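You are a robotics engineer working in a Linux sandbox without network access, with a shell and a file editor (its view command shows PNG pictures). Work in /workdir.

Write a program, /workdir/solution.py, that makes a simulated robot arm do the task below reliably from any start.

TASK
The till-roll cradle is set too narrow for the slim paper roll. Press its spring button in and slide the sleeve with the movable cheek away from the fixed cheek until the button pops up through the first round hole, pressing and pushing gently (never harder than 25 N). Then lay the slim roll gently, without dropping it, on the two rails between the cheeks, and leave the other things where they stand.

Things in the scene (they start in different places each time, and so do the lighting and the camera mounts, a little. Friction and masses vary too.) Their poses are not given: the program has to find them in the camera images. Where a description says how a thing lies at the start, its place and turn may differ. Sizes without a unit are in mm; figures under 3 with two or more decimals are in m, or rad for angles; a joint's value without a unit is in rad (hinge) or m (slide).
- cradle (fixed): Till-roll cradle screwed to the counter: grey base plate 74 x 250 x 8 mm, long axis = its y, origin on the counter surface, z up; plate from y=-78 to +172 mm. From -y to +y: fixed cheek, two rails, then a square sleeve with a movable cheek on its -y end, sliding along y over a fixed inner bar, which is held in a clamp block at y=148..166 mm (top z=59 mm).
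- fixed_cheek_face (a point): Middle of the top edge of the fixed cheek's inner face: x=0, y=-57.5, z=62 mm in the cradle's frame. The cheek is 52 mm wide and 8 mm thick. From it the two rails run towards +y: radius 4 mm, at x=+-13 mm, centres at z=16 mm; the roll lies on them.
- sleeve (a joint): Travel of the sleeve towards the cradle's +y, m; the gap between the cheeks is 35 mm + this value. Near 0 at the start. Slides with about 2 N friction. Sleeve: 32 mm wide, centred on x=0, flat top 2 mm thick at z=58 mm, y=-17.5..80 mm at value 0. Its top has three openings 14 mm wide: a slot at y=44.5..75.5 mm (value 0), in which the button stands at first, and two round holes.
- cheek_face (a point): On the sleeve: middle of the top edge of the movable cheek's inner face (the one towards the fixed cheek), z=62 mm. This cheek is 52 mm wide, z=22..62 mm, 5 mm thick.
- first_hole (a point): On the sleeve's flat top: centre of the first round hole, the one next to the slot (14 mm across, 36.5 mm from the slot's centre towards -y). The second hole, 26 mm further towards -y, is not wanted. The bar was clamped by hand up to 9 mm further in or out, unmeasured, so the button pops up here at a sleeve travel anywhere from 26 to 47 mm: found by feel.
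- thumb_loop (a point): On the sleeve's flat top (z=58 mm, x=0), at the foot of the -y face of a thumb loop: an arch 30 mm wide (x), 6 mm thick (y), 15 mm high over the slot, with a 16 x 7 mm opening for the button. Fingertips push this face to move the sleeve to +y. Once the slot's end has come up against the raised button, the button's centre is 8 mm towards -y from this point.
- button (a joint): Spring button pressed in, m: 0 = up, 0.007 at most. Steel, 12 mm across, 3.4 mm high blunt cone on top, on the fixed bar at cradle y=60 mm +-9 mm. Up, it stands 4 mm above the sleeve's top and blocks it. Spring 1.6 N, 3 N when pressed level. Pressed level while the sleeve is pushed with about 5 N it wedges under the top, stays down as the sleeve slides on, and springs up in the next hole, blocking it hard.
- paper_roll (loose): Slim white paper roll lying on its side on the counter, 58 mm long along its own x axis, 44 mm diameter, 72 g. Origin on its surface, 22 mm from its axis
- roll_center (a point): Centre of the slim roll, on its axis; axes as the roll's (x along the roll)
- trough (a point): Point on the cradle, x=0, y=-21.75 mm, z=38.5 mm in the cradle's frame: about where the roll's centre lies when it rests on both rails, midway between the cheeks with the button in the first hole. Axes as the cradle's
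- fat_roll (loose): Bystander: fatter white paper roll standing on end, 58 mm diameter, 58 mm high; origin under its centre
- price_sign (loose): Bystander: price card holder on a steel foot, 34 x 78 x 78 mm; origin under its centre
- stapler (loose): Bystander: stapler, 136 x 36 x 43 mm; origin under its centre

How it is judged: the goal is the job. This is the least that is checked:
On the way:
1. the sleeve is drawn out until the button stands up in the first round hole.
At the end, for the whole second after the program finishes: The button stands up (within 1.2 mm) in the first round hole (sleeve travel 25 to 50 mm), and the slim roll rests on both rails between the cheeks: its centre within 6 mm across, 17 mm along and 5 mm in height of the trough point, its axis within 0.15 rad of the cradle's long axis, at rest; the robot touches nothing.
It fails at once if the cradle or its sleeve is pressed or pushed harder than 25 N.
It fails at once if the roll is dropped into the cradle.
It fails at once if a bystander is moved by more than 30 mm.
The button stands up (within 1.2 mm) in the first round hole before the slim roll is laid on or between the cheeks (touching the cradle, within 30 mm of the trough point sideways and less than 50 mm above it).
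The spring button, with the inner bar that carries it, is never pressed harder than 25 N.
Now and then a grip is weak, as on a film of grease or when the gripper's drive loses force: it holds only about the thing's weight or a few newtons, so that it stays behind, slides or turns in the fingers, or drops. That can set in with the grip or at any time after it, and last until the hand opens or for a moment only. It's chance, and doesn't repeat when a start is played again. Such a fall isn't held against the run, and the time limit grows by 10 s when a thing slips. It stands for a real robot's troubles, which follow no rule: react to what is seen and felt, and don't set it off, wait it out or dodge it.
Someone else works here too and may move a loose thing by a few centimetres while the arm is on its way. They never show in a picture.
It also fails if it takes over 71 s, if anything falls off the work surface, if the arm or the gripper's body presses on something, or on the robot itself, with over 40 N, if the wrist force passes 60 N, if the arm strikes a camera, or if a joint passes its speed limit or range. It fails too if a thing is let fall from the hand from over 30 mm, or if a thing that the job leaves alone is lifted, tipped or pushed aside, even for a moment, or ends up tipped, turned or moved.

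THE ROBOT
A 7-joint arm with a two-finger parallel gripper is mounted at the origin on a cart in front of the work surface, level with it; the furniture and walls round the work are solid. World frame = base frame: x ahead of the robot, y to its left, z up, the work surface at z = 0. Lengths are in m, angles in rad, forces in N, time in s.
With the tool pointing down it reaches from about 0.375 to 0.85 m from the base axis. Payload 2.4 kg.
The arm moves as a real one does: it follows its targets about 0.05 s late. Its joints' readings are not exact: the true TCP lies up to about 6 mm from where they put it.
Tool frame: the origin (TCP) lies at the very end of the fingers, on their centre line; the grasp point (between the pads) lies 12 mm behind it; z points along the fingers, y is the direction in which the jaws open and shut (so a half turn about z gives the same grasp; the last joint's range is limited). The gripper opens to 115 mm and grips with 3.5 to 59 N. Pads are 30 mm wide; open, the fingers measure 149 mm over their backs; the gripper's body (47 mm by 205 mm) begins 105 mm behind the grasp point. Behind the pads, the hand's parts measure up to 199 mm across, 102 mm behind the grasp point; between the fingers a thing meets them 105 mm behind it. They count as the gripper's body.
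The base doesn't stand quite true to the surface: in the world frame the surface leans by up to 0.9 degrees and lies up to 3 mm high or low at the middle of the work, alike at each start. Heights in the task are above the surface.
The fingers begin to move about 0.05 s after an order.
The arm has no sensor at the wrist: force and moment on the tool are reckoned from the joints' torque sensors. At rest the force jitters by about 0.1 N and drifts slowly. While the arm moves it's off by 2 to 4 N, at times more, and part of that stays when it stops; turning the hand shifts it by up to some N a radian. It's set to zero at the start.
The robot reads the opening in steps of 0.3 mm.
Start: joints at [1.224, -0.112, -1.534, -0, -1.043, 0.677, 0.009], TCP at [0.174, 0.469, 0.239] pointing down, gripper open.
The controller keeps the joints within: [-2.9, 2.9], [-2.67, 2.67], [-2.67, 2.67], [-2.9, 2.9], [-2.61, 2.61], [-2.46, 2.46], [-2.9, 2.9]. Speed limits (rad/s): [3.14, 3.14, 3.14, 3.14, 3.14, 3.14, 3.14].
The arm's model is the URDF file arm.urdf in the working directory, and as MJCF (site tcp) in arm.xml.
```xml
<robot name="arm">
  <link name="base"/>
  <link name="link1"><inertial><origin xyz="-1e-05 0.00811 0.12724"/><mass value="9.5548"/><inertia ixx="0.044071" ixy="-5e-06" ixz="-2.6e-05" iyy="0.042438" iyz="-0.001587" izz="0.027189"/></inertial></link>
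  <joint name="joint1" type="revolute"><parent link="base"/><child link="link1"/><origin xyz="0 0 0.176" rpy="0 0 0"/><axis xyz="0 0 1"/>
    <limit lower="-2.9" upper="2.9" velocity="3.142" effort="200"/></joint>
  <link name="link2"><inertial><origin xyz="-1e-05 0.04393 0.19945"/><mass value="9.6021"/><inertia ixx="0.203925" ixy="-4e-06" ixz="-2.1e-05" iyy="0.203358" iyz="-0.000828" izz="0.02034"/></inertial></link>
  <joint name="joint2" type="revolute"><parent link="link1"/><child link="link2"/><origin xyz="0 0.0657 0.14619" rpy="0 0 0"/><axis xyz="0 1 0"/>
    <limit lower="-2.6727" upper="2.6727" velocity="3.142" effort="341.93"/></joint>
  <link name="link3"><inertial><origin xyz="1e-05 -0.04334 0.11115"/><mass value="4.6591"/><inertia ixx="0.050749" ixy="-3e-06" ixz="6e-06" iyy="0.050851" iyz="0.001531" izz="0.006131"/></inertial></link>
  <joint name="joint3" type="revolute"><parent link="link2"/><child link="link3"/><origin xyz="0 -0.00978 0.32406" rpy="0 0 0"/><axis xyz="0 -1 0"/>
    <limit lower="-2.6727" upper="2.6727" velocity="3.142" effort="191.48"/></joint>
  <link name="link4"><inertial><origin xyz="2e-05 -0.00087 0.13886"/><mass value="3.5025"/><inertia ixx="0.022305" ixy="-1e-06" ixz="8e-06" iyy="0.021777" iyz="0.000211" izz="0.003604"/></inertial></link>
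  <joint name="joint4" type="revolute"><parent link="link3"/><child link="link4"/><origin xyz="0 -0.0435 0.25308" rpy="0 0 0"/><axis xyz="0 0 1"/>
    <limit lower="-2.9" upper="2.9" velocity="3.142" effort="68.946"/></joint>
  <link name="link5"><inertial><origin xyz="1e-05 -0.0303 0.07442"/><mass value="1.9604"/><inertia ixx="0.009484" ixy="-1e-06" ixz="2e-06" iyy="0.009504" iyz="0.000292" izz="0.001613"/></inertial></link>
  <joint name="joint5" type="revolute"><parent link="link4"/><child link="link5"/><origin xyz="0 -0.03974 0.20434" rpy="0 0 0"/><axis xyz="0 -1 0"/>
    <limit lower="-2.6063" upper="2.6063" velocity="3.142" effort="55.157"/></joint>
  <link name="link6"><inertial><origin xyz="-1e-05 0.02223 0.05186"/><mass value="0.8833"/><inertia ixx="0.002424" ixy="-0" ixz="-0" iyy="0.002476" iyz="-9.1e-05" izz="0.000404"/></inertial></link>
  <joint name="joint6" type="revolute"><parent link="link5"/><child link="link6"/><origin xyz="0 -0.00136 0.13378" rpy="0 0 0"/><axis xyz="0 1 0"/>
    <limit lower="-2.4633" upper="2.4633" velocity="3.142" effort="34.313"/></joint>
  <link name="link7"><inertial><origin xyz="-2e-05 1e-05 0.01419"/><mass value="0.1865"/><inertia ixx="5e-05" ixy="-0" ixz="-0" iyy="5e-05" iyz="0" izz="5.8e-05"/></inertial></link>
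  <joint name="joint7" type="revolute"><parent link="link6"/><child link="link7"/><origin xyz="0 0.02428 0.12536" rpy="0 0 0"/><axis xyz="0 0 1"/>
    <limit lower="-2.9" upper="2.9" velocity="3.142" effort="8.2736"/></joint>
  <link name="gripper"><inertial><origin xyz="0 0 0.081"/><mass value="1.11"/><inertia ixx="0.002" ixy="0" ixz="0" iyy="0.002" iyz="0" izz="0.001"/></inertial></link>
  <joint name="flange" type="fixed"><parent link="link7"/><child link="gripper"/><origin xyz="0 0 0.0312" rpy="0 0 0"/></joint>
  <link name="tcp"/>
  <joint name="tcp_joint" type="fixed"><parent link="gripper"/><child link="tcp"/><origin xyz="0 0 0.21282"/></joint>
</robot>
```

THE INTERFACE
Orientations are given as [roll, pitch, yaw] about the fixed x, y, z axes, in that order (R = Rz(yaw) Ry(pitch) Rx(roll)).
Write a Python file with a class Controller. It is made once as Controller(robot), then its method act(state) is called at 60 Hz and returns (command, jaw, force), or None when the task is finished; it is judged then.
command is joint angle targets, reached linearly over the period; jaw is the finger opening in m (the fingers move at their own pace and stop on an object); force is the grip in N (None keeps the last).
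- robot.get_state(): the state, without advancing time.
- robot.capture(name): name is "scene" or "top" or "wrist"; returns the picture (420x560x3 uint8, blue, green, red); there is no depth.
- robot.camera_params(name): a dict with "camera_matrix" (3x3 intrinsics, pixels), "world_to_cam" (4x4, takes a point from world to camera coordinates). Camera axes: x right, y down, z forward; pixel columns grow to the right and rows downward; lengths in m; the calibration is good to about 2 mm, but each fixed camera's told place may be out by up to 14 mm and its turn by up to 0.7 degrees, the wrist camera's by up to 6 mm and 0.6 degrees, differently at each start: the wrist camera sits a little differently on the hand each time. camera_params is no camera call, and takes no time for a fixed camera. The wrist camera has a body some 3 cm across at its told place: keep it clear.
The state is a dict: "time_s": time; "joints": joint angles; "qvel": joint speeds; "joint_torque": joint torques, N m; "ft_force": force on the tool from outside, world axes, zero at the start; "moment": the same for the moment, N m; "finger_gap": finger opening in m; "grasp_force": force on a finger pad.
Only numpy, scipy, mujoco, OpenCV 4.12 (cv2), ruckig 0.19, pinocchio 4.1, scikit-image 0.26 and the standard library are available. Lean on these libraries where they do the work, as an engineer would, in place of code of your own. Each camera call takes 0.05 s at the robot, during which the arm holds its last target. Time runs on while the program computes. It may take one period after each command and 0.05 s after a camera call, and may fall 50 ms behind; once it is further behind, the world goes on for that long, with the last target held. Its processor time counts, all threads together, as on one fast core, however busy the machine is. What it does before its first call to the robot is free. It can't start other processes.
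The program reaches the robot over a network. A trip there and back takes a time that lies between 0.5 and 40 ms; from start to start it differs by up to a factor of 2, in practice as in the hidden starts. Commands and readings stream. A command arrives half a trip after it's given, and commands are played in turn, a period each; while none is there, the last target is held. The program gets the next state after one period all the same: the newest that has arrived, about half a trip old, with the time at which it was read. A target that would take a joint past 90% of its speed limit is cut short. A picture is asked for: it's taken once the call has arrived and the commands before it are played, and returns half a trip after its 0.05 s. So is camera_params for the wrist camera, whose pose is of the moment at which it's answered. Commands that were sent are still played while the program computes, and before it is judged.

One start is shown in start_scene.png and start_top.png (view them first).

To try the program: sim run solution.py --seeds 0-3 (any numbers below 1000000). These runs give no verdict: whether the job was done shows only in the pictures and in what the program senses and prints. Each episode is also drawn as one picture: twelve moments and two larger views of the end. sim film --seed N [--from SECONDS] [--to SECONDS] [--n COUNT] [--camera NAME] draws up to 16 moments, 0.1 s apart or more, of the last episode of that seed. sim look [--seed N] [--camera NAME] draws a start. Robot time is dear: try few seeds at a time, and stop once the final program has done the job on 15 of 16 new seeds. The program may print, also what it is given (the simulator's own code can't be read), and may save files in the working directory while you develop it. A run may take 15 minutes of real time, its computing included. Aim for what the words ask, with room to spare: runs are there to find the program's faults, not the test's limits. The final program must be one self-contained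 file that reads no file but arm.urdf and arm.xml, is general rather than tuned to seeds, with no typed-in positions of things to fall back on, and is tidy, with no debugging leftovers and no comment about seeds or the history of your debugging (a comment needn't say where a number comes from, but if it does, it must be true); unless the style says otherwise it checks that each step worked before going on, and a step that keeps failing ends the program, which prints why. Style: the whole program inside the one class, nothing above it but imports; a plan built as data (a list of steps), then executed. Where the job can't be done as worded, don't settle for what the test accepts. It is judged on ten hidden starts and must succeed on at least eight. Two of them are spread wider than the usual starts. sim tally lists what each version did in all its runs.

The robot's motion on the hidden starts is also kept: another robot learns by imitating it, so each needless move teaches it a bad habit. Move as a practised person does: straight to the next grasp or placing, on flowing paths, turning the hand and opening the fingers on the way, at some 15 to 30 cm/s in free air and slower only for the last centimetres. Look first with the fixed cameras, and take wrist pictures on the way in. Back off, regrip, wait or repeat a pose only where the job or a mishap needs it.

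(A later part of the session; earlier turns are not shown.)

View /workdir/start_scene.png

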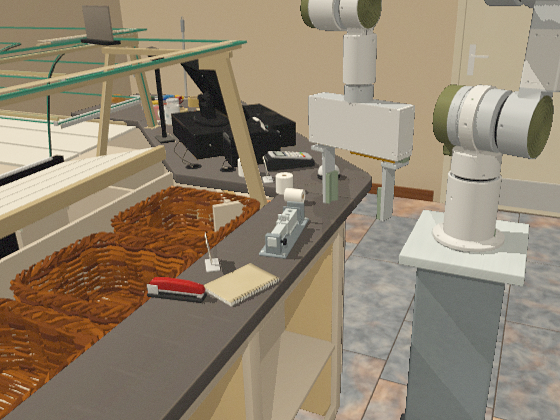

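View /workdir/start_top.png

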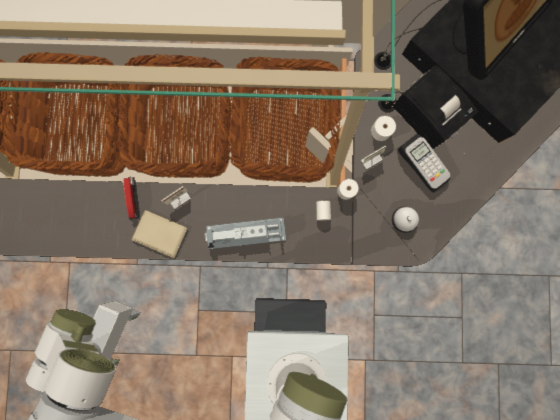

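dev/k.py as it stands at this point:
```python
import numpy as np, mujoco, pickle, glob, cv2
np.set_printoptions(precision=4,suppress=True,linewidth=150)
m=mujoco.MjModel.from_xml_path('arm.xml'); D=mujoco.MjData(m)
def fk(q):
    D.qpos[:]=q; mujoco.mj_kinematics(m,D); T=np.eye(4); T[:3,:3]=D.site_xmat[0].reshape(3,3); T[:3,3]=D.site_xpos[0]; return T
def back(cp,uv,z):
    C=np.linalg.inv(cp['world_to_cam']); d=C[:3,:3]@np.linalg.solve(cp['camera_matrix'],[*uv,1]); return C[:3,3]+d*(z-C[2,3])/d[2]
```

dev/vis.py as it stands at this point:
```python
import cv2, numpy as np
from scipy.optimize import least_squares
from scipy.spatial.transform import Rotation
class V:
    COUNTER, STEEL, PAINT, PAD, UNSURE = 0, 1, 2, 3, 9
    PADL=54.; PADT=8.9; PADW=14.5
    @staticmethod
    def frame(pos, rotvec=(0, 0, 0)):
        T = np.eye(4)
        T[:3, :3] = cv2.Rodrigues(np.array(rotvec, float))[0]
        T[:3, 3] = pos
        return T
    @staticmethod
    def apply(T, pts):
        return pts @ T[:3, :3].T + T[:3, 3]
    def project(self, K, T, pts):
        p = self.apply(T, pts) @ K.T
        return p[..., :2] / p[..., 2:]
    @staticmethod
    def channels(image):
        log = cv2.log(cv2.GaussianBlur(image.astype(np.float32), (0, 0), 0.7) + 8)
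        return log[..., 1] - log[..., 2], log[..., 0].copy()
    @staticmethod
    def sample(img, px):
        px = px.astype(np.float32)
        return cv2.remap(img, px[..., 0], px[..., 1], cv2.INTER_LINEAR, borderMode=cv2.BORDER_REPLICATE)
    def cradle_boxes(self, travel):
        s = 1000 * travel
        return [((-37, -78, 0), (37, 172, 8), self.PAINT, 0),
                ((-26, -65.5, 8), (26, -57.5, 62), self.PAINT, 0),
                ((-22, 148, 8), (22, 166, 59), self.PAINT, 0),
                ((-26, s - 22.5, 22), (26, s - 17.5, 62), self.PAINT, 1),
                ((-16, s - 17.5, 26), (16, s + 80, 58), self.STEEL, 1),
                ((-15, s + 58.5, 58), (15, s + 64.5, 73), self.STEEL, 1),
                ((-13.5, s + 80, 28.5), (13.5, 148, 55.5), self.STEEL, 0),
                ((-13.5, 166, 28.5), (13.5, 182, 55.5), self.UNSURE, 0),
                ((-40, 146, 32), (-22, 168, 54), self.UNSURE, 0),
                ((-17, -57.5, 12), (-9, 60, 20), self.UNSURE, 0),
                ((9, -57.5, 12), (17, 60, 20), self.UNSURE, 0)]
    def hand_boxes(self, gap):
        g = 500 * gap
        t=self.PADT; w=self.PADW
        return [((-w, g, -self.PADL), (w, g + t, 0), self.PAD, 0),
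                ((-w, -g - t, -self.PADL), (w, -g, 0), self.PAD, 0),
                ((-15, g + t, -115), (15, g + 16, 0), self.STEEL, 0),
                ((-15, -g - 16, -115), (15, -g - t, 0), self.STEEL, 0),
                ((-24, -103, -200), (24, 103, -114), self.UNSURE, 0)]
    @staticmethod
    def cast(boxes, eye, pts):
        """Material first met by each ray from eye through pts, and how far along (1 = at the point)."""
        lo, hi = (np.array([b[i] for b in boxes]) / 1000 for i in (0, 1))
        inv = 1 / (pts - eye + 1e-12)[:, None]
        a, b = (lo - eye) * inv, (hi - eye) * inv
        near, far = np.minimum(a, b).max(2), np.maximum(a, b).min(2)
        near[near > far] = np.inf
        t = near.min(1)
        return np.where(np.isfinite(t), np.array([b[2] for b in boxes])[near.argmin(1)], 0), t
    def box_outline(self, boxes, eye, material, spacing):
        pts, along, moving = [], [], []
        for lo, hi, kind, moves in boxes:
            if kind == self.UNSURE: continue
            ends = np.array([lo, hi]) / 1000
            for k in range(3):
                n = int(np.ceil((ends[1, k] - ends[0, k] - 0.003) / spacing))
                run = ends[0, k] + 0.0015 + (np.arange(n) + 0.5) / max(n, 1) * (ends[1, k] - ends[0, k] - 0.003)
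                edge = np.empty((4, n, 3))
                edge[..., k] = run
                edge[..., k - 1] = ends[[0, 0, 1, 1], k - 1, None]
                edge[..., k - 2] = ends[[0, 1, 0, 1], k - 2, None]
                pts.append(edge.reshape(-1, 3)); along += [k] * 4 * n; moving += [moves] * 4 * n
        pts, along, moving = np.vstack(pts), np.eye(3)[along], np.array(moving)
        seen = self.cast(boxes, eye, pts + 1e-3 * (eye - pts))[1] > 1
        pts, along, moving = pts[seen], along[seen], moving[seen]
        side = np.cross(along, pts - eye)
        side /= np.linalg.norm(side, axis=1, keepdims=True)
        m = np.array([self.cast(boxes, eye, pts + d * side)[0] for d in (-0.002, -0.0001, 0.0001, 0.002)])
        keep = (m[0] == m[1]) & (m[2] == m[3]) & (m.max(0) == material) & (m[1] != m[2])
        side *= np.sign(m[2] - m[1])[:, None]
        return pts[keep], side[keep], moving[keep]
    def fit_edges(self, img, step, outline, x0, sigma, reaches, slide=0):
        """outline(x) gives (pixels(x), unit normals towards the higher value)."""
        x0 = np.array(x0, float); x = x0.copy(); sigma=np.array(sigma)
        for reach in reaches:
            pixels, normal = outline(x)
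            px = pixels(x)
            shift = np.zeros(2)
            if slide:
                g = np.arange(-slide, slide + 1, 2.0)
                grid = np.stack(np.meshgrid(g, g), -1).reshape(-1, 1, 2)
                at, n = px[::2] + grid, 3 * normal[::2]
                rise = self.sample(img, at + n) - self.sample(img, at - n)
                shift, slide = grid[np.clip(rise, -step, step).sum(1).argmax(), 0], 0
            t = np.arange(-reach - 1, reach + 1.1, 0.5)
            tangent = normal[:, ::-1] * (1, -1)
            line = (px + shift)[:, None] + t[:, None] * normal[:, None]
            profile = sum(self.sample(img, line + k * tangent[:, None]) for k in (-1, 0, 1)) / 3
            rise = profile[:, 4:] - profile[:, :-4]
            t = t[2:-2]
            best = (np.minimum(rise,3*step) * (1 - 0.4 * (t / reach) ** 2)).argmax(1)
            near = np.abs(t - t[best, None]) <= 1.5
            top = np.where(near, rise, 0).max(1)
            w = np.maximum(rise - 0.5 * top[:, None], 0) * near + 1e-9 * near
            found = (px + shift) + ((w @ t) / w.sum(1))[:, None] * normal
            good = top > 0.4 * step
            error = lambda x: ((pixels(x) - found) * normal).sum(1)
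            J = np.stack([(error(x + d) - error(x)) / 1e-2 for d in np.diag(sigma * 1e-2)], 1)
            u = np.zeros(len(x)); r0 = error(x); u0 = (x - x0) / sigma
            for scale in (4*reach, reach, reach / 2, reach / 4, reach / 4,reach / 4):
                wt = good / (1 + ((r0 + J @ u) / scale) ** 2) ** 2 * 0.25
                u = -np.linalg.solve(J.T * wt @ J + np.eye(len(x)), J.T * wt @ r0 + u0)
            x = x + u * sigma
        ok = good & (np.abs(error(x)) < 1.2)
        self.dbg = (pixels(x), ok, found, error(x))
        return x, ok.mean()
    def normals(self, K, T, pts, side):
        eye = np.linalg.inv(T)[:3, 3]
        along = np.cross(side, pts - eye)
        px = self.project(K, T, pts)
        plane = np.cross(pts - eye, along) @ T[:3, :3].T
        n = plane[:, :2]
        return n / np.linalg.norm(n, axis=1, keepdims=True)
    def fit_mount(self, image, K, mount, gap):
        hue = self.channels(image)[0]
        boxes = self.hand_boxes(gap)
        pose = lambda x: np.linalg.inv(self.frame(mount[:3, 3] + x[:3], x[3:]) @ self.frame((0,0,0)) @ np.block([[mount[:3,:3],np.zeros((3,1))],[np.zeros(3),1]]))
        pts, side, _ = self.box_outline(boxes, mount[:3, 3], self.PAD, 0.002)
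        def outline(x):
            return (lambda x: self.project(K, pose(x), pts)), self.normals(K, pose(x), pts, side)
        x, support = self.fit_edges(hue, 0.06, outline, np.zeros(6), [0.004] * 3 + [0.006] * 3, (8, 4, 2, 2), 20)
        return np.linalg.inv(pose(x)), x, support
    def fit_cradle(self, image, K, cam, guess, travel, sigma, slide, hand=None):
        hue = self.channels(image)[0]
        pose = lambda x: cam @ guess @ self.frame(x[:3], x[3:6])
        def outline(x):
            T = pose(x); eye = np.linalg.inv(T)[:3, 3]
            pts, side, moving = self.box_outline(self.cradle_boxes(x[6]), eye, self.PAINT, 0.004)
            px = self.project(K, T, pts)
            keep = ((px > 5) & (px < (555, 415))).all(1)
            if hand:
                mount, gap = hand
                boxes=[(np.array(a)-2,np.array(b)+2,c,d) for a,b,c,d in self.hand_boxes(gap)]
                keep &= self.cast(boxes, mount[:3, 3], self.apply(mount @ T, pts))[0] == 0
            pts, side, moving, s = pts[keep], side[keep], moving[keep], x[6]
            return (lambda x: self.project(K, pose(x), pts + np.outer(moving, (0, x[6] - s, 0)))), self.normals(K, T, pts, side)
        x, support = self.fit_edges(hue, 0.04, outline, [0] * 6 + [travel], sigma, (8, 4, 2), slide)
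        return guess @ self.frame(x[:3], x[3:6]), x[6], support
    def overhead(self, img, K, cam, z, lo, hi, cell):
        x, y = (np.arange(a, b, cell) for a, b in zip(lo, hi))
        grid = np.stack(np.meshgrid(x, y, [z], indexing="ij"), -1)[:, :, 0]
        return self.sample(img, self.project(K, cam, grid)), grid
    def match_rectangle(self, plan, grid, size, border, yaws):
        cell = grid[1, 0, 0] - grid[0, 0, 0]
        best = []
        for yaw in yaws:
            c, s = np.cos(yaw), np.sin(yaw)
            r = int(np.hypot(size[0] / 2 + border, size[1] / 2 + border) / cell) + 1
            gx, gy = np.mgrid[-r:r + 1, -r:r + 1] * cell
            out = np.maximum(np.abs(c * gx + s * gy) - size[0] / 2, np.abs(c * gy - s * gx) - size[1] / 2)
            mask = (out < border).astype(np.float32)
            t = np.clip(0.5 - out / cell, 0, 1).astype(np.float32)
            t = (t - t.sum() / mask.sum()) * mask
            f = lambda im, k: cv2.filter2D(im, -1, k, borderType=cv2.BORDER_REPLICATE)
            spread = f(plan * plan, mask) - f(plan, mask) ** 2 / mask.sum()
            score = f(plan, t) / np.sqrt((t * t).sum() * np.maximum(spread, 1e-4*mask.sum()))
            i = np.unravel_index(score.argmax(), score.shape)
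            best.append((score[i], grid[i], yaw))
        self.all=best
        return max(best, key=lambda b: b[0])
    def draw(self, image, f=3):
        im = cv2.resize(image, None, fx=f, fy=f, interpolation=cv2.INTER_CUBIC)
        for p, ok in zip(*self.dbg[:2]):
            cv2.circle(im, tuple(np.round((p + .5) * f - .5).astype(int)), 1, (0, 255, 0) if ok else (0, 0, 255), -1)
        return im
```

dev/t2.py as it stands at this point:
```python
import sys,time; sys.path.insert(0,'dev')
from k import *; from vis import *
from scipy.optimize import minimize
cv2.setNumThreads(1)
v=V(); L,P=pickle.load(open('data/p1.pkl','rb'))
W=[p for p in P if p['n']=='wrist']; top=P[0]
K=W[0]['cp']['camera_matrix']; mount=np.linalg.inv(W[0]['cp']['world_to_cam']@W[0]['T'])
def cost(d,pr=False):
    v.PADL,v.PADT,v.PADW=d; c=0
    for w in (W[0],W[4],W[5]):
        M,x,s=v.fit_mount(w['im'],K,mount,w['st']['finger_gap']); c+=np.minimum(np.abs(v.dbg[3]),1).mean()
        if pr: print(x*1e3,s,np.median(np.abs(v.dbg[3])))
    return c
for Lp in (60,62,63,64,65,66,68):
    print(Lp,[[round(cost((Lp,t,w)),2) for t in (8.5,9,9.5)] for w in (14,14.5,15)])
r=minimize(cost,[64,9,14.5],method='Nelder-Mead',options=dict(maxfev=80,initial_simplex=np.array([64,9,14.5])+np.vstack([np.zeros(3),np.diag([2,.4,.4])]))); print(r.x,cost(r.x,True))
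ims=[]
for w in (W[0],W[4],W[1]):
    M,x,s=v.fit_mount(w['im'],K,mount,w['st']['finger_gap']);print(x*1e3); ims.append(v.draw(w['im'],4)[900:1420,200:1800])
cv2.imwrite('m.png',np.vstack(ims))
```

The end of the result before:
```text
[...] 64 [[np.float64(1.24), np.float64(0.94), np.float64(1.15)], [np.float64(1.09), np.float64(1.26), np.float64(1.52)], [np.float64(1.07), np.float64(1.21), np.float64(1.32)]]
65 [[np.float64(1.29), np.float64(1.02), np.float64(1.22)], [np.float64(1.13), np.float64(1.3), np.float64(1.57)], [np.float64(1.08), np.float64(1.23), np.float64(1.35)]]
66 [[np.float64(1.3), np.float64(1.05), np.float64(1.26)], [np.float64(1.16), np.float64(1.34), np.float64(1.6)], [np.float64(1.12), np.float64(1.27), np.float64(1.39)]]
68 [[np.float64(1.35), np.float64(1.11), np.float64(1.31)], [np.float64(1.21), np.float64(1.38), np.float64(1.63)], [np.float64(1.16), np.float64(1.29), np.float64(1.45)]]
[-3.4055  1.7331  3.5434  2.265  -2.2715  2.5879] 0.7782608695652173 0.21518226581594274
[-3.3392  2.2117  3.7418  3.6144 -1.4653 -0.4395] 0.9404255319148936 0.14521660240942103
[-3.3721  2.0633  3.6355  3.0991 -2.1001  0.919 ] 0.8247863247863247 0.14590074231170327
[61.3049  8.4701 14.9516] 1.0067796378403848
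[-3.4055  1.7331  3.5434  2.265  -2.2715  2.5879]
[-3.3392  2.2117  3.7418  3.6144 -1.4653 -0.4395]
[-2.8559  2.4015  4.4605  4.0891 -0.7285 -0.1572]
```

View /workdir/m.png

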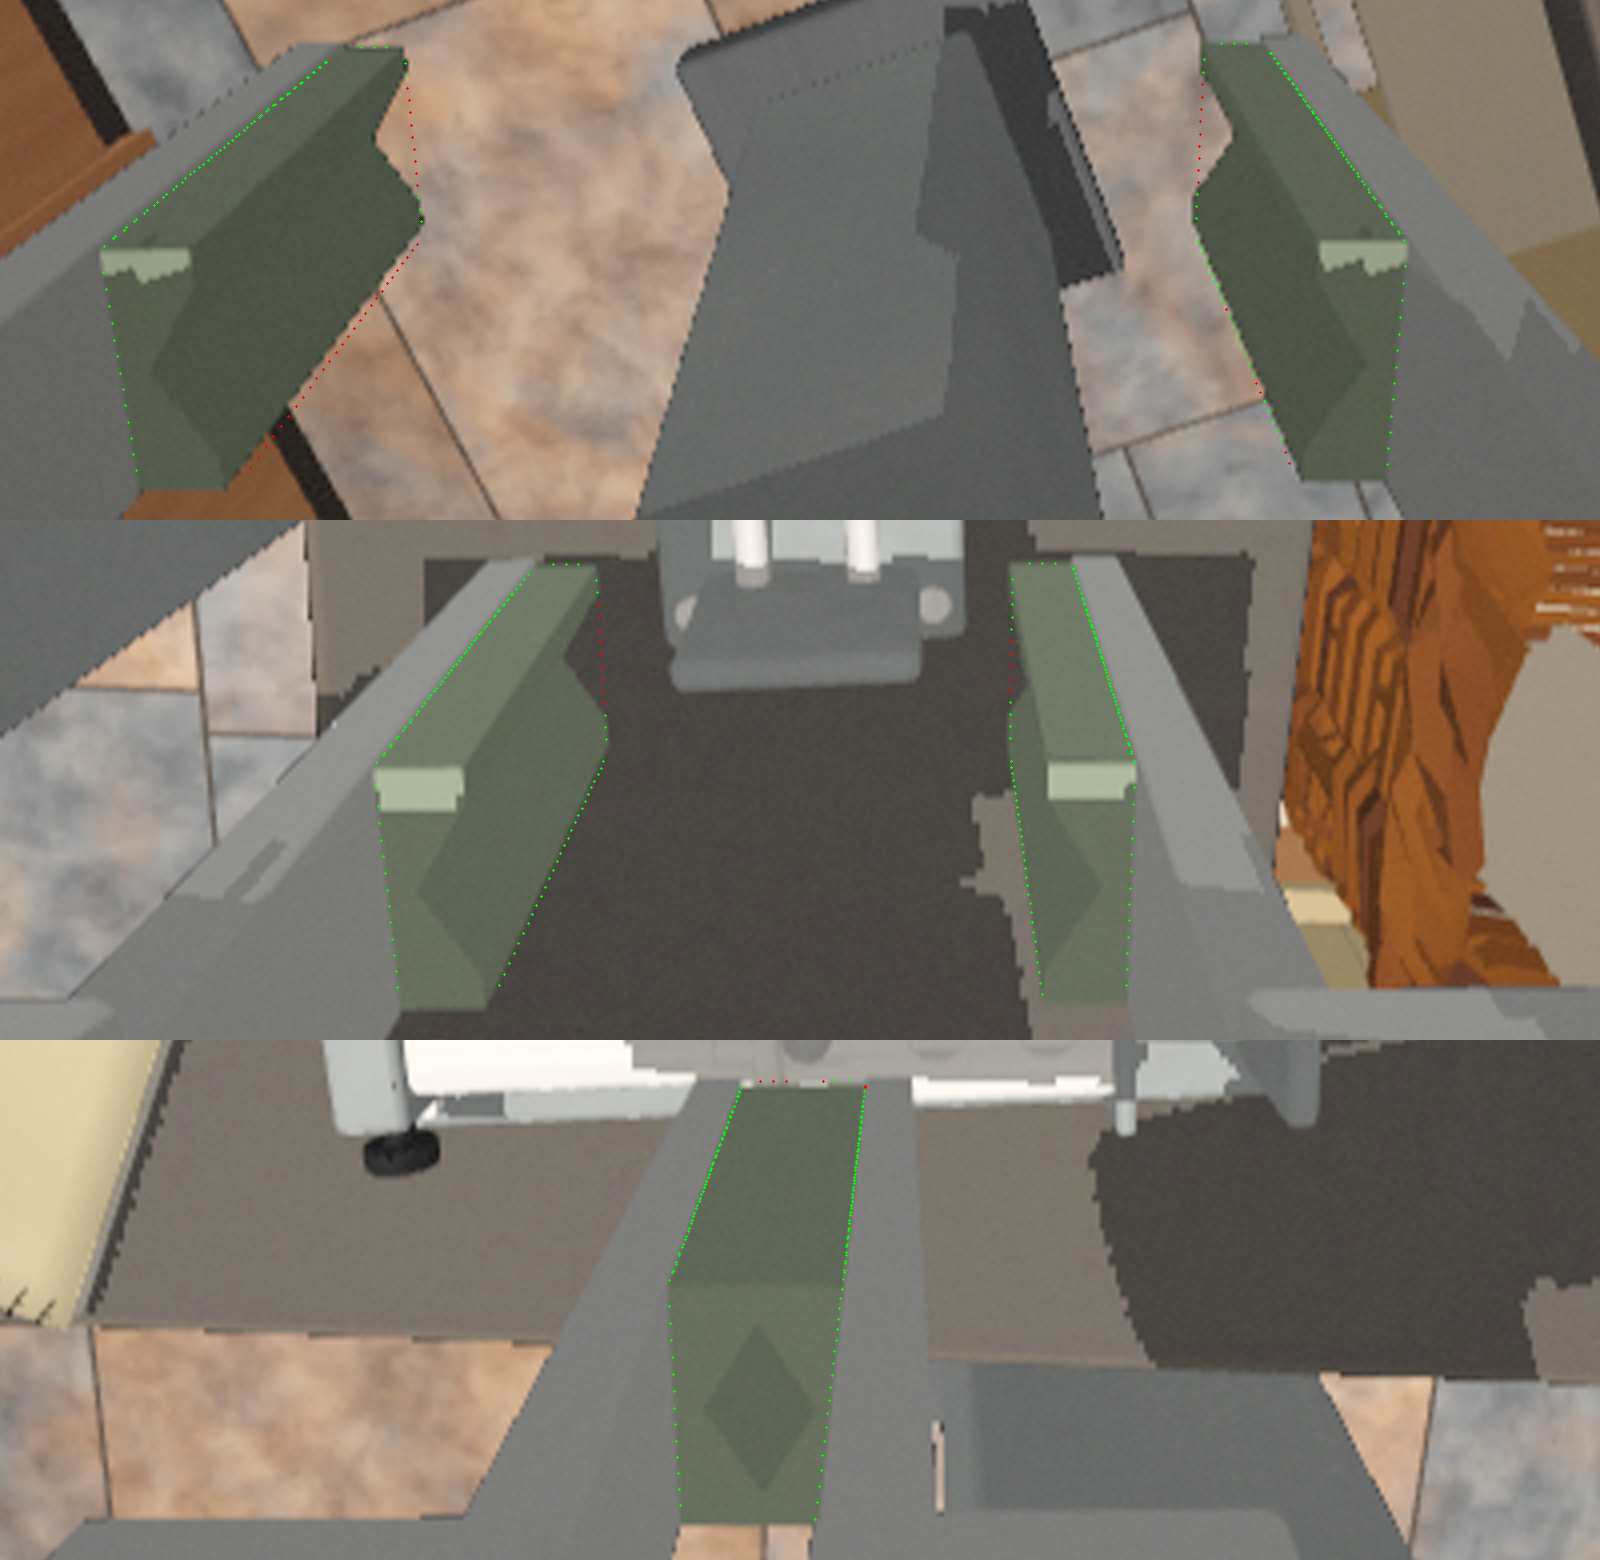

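```bash
cd /workdir; sed -i 's/(-24, -103, -200), (24, 103, -114)/(-19, -103, -200), (24, 103, -117)/; s/log = cv2.log(cv2.GaussianBlur(image.astype(np.float32), (0, 0), 0.7) + 8)/log = cv2.GaussianBlur(cv2.log(image.astype(np.float32) + 8), (0, 0), 0.7)/' dev/vis.py
sed -i 's/for Lp in (60,62,63,64,65,66,68)/for Lp in (58,59,60,61,62,63,64)/; s/round(cost((Lp,t,w)),2)/float(round(cost((Lp,t,w)),2))/; s/(14,14.5,15)/(13.5,14,14.5)/; s/\[64,9,14.5\]/[61,9,14]/g' dev/t2.py; python3 dev/t2.py
```

```text
58 [[1.77, 1.53, 1.29], [1.42, 0.98, 1.13], [1.2, 1.34, 1.65]]
59 [[1.77, 1.52, 1.26], [1.4, 0.96, 1.1], [1.17, 1.3, 1.62]]
60 [[1.73, 1.49, 1.24], [1.35, 0.92, 1.07], [1.07, 1.25, 1.58]]
61 [[1.68, 1.44, 1.23], [1.3, 0.86, 1.03], [1.01, 1.19, 1.56]]
62 [[1.7, 1.43, 1.19], [1.3, 0.83, 1.01], [1.01, 1.2, 1.51]]
63 [[1.74, 1.45, 1.2], [1.33, 0.85, 1.04], [1.04, 1.23, 1.56]]
64 [[1.77, 1.48, 1.27], [1.35, 0.89, 1.09], [1.05, 1.26, 1.61]]
[-3.0984  1.5784  2.5052  2.4378 -1.4691  3.0455] 0.898936170212766 0.15828194024754472
[-3.4055  1.7321  2.0839  2.7453 -1.1743  1.6292] 0.9148936170212766 0.17245756770395626
[-3.359   1.8377  2.144   3.362  -1.4231  1.5983] 0.9095744680851063 0.14343018278245417
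[61.3464  9.0189 14.1074] 0.7727685446289723
[-3.0984  1.5784  2.5052  2.4378 -1.4691  3.0455]
[-3.4055  1.7321  2.0839  2.7453 -1.1743  1.6292]
[-4.2801  1.5407  0.3905  2.0173 -0.7509  1.188 ]
```

```bash
cd /workdir; sed -i 's/PADL=54.; PADT=8.9; PADW=14.5/PADL=61.5; PADT=9.; PADW=14.1; D=dict(cw=20.,sb=26.,bw=12.,bb=30.,bt=54.,fw=26.,cy0=148.,cy1=166.)/' dev/vis.py
python3 - <<'E'
s=open('dev/vis.py').read()
s=s.replace("s = 1000 * travel\n","s = 1000 * travel; D=self.D\n").replace("((-22, 148, 8), (22, 166, 59)","((-D['cw'], 148, 8), (D['cw'], 166, 59)").replace("(-16, s - 17.5, 26)","(-16, s - 17.5, D['sb'])").replace("((-13.5, s + 80, 28.5), (13.5, 148, 55.5)","((-D['bw'], s + 80, D['bb']), (D['bw'], 148, D['bt'])")
open('dev/vis.py','w').write(s)
E
cat > dev/t3.py <<'E'
import sys,time; sys.path.insert(0,'dev')
from k import *; from vis import *
cv2.setNumThreads(1)
v=V(); L,P=pickle.load(open('data/p1.pkl','rb'))
W=[p for p in P if p['n']=='wrist']; top=P[0]
K=W[0]['cp']['camera_matrix']; mount=np.linalg.inv(W[0]['cp']['world_to_cam']@W[0]['T'])
M,x,s=v.fit_mount(W[0]['im'],K,mount,W[0]['st']['finger_gap'])
G=v.frame([.4988,.1378,0],(0,0,.0786))
def cost(pr=False):
  c=0; ims=[]
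  for w in W[1:5]:
    C,tr,s=v.fit_cradle(w['im'],K,np.linalg.inv(w['T']@M),G,0,[.02,.02,.006,.012,.012,.02,.003],44,(M,w['st']['finger_gap']))
    c+=np.minimum(np.abs(v.dbg[3]),1.5).mean()
    if pr: print(C[:3,3],cv2.Rodrigues(C[:3,:3])[0].ravel(),tr,s); ims.append(v.draw(w['im']))
  if pr: cv2.imwrite('m.png',np.hstack([np.vstack([ims[0][450:850,300:1300],ims[1][480:900,260:1260],ims[1][:200,:1000]]),ims[2][100:1120,480:900],ims[3][:1020,580:940]]))
  return c
for it in range(2):
 for k in ('cw','sb','bw','bb','bt'):
  b=v.D[k]; r=[]
  for d in (-2,-1,-.5,0,.5,1,2): v.D[k]=b+d; r.append((cost(),b+d))
  v.D[k]=min(r)[1]; print(k,v.D[k],np.round([a for a,_ in r],2))
cost(True)
E
python3 dev/t3.py
```

View /workdir/m.png

```text
cw 19.5 [1.19 1.12 1.09 1.12 1.16 1.2  1.23]
sb 25.5 [1.1  1.09 1.09 1.09 1.1  1.11 1.12]
bw 12.0 [1.92 1.51 1.22 1.09 1.42 1.69 1.86]
bb 31.0 [1.19 1.14 1.12 1.09 1.08 1.06 1.08]
bt 53.0 [1.11 1.05 1.05 1.06 1.1  1.13 1.2 ]
cw 19.5 [1.17 1.15 1.09 1.05 1.07 1.12 1.18]
sb 24.5 [1.06 1.04 1.05 1.05 1.05 1.06 1.07]
bw 12.0 [1.9  1.71 1.36 1.04 1.27 1.6  1.84]
bb 30.5 [1.1  1.05 1.04 1.04 1.06 1.09 1.15]
bt 53.0 [1.15 1.08 1.05 1.04 1.05 1.08 1.14]
[ 0.4843  0.1357 -0.0072] [-0.0009  0.0021  0.0855] -0.0007416698254906846 0.9391304347826087
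[ 0.4846  0.1355 -0.0069] [-0.0009  0.0008  0.0848] -0.0009500020829818467 0.8899521531100478
[ 0.4845  0.1351 -0.006 ] [-0.0036  0.0007  0.084 ] -0.0003926123318855013 0.9776536312849162
[ 0.4837  0.1361 -0.006 ] [-0.0016  0.0029  0.0841] -0.001274332752650597 0.9447004608294931
```

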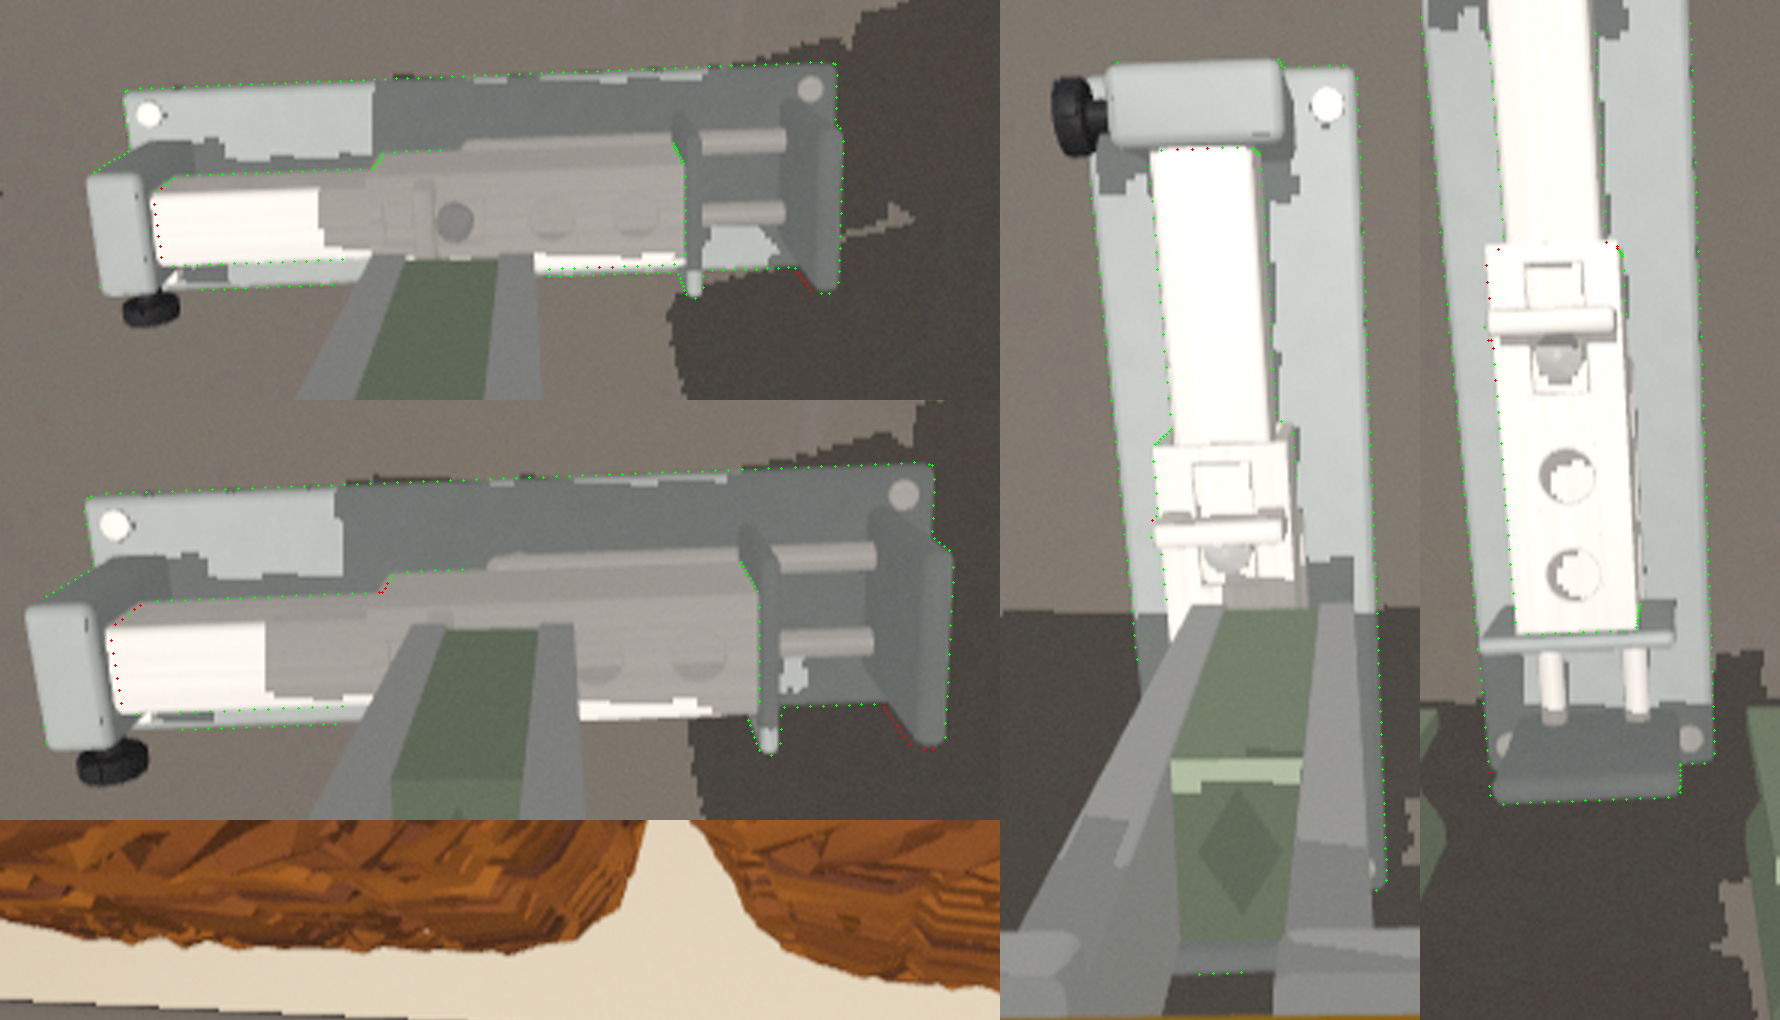

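```bash
cd /workdir; sed -i 's/D=dict(cw=20.,sb=26.,bw=12.,bb=30.,bt=54./D=dict(cw=20.,sb=26.,bw=12.,bb=30.,bt=54./' dev/vis.py; cat dev/vis.py dev/base.py > dev/p2.py; cat >> dev/p2.py <<'E'
    NAME='p2'
    def run(s):
        v=V(); s.pic('top'); s.pic(); w=s.pics[-1]
        K=w['cp']['camera_matrix']; mount=np.linalg.inv(w['cp']['world_to_cam']@w['T'])
        M,x,_=v.fit_mount(w['im'],K,mount,w['st']['finger_gap'])
        G=v.frame([.4988,.1378,0],(0,0,.0786)); s.jaw=0.0; s.force=30
        yield from s.move([0.49,0.175,0.12,-np.pi+0.08],2.0)
        yield from s.wait(0.2); s.pic(); w=s.pics[-1]
        C,tr,su=v.fit_cradle(w['im'],K,np.linalg.inv(w['T']@M),G,0,[.02,.02,.006,.012,.012,.02,.003],44,(M,w['st']['finger_gap']))
        print(C,tr,su); s.pics[-1]['C']=C
        yaw=np.arctan2(C[1,0],C[0,0])-np.pi; ey,ez=C[:3,1],C[:3,2]
        yield from s.move([*v.apply(C,np.array([0,.0585-.017-.005,.066])),yaw],1.0)
        yield from s.wait(0.2)
        def go(tag,d,sp,dist,thr,lead=0.0):
            s.tag=tag
            if lead: yield from s.creep(d*sp,lead,lambda:False)
            f0=np.array(s.st['ft_force'])
            yield from s.creep(d*sp,dist,lambda:-(s.st['ft_force']-f0)@d>thr)
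            s.tag=tag+'_w'; yield from s.wait(0.4)
        yield from go('push',ey,.006,.028,8,.002)
        yield from go('back',-ey,.004,.0003,80)
        yield from go('down',-ez,.004,.012,9,.001)
        s.pic()
        yield from go('up',ez,.004,.0002,80)
        yield from go('on',ey,.006,.010,12)
        yield from go('rise',ez,.006,.007,12)
        yield from go('on2',ey,.006,.024,8,.002)
        s.pic()
        yield from go('off',-ey,.01,.003,80)
        yield from s.move(s.p+[0,0,.05,0],0.8); yield from s.wait(.2); s.pic()
E
sim run dev/p2.py --seeds 0
cat > dev/plot.py <<'E'
import numpy as np, cv2
def plot(rows,t,tags=None,W=1800,H=260,out='m.png'):
    ims=[]; t=np.array(t); X=((t-t[0])/(t[-1]-t[0])*(W-70)+60).astype(int)
    for name,Y in rows:
        Y=np.array(Y).reshape(len(t),-1); im=np.full((H,W,3),255,np.uint8); lo,hi=Y.min(),Y.max()+1e-9
        f=lambda y:((hi-y)/(hi-lo)*(H-20)+10).astype(int)
        st=10**np.floor(np.log10((hi-lo)/2)); st*=2 if (hi-lo)/st>10 else 1
        for g in np.arange(np.ceil(lo/st)*st,hi,st):
            y=int(f(np.array(g))); cv2.line(im,(60,y),(W,y),(225,225,225)); cv2.putText(im,f'{g:.3g}',(2,y+4),0,.4,(0,0,0))
        for s in np.arange(np.ceil(t[0]),t[-1]): cv2.putText(im,f'{s:.0f}',(int(np.interp(s,t,X)),H-2),0,.4,(0,0,0))
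        if tags:
            for i in range(1,len(t)):
                if tags[i]!=tags[i-1]: cv2.line(im,(X[i],0),(X[i],H),(180,180,180)); cv2.putText(im,tags[i],(X[i]+2,12+12*(i%3)),0,.4,(90,90,90))
        for k in range(Y.shape[1]): cv2.polylines(im,[np.c_[X,f(Y[:,k])].astype(np.int32)],False,[(0,0,220),(0,160,0),(220,0,0),(0,160,200),(160,0,160),(160,160,0),(0,0,0)][k],1,cv2.LINE_AA)
        cv2.putText(im,name,(70,H-20),0,.6,(0,0,0)); ims.append(im)
    cv2.imwrite(out,np.vstack(ims))
E
cat > dev/t4.py <<'E'
import sys; sys.path.insert(0,'dev')
from k import *; from plot import plot
L,P=pickle.load(open('data/p2.pkl','rb')); C=[p['C'] for p in P if 'C' in p][0]
L=[l for l in L if l['tag']]; t=[l['time_s'] for l in L]; g=lambda k:np.array([l[k] for l in L])
loc=lambda p:(p[:,:3]-C[:3,3])@C[:3,:3]*1e3
p,x=loc(g('p')),loc(g('x'))
plot([('F',g('ft_force')@C[:3,:3]),('M',g('moment')@C[:3,:3]),('y',np.c_[p[:,1],x[:,1]]),('z',np.c_[p[:,2],x[:,2]]),('err',p-x),('grasp',np.c_[g('grasp_force'),g('finger_gap')*1e3])],t,[l['tag'] for l in L])
for i in range(1,len(L)):
    if L[i]['tag']!=L[i-1]['tag']: print(L[i-1]['tag'],p[i-1],x[i-1],L[i-1]['ft_force']@C[:3,:3])
cv2.imwrite('m2.png',np.vstack([cv2.resize(q['im'][150:320,60:480],None,fx=3,fy=3,interpolation=cv2.INTER_CUBIC) for q in P[-3:]]))
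E
python3 dev/t4.py
```

View /workdir/m.png

View /workdir/m2.png

```text
seed 0: ran (16.28 s)
  peaks (forces smoothed over 0.04 s; joint_speed as a share of its limit): {'wrist_N': 37.05, 'joint_speed': 0.28}
  printed:
    [[ 9.96403236e-01 -8.47356174e-02  6.82475705e-04  4.84671047e-01]
     [ 8.47356998e-02  9.96403459e-01 -9.26162023e-05  1.35414606e-01]
     [-6.72173262e-04  1.50113140e-04  9.99999763e-01 -7.46043482e-03]
     [ 0.00000000e+00  0.00000000e+00  0.00000000e+00  1.00000000e+00]] -0.0007620975990902731 0.9023255813953488
seed 0 drawn, picture: /workdir/pics/film_3_0.png
1 run
push [-0. 47. 66.] [-0.279  45.2223 65.8477] [  3.4215 -11.3907  -2.769 ]
push_w [-0. 47. 66.] [-0.3016 45.2493 65.841 ] [  3.9255 -13.2806  -2.7258]
back [-0.     46.6667 66.    ] [-0.2941 45.2747 65.8576] [  4.0138 -13.4482  -2.9273]
back_w [-0.     46.6667 66.    ] [-0.3114 45.2855 65.838 ] [  4.0581 -13.2136  -2.9135]
down [-0.     46.6667 60.2   ] [ 0.0762 45.2751 64.6807] [  2.1982 -12.9995   8.0975]
down_w [-0.     46.6667 60.2   ] [ 0.1556 45.2616 64.4603] [  2.5537 -13.3244   8.2917]
up [-0.     46.6667 60.4667] [ 0.1544 45.272  64.4725] [  2.3497 -13.3906   8.3463]
up_w [-0.     46.6667 60.4667] [ 0.1505 45.262  64.461 ] [  2.4054 -13.3563   8.4591]
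on [-0.     52.2667 60.4667] [ 0.1116 45.4127 64.3619] [  2.1507 -24.8843  17.8879]
on_w [-0.     52.2667 60.4667] [ 0.1099 45.4137 64.3457] [  2.0517 -26.122   19.0622]
rise [-0.     52.2667 65.3667] [ 0.0779 45.417  64.4793] [  4.0564 -25.0265   7.2273]
rise_w [-0.     52.2667 65.3667] [ 0.0855 45.4303 64.5098] [  4.2226 -25.01     5.2917]
on2 [-0.     59.5667 65.3667] [ 0.0149 45.4828 64.7215] [  8.3685 -35.4078  -1.8359]
on2_w [-0.     59.5667 65.3667] [ 0.0314 45.501  64.7487] [  8.5759 -36.3416  -1.5679]
off [-0.     56.4    65.3667] [ 0.0381 45.5106 64.7447] [  7.7466 -35.7544  -1.4442]
```

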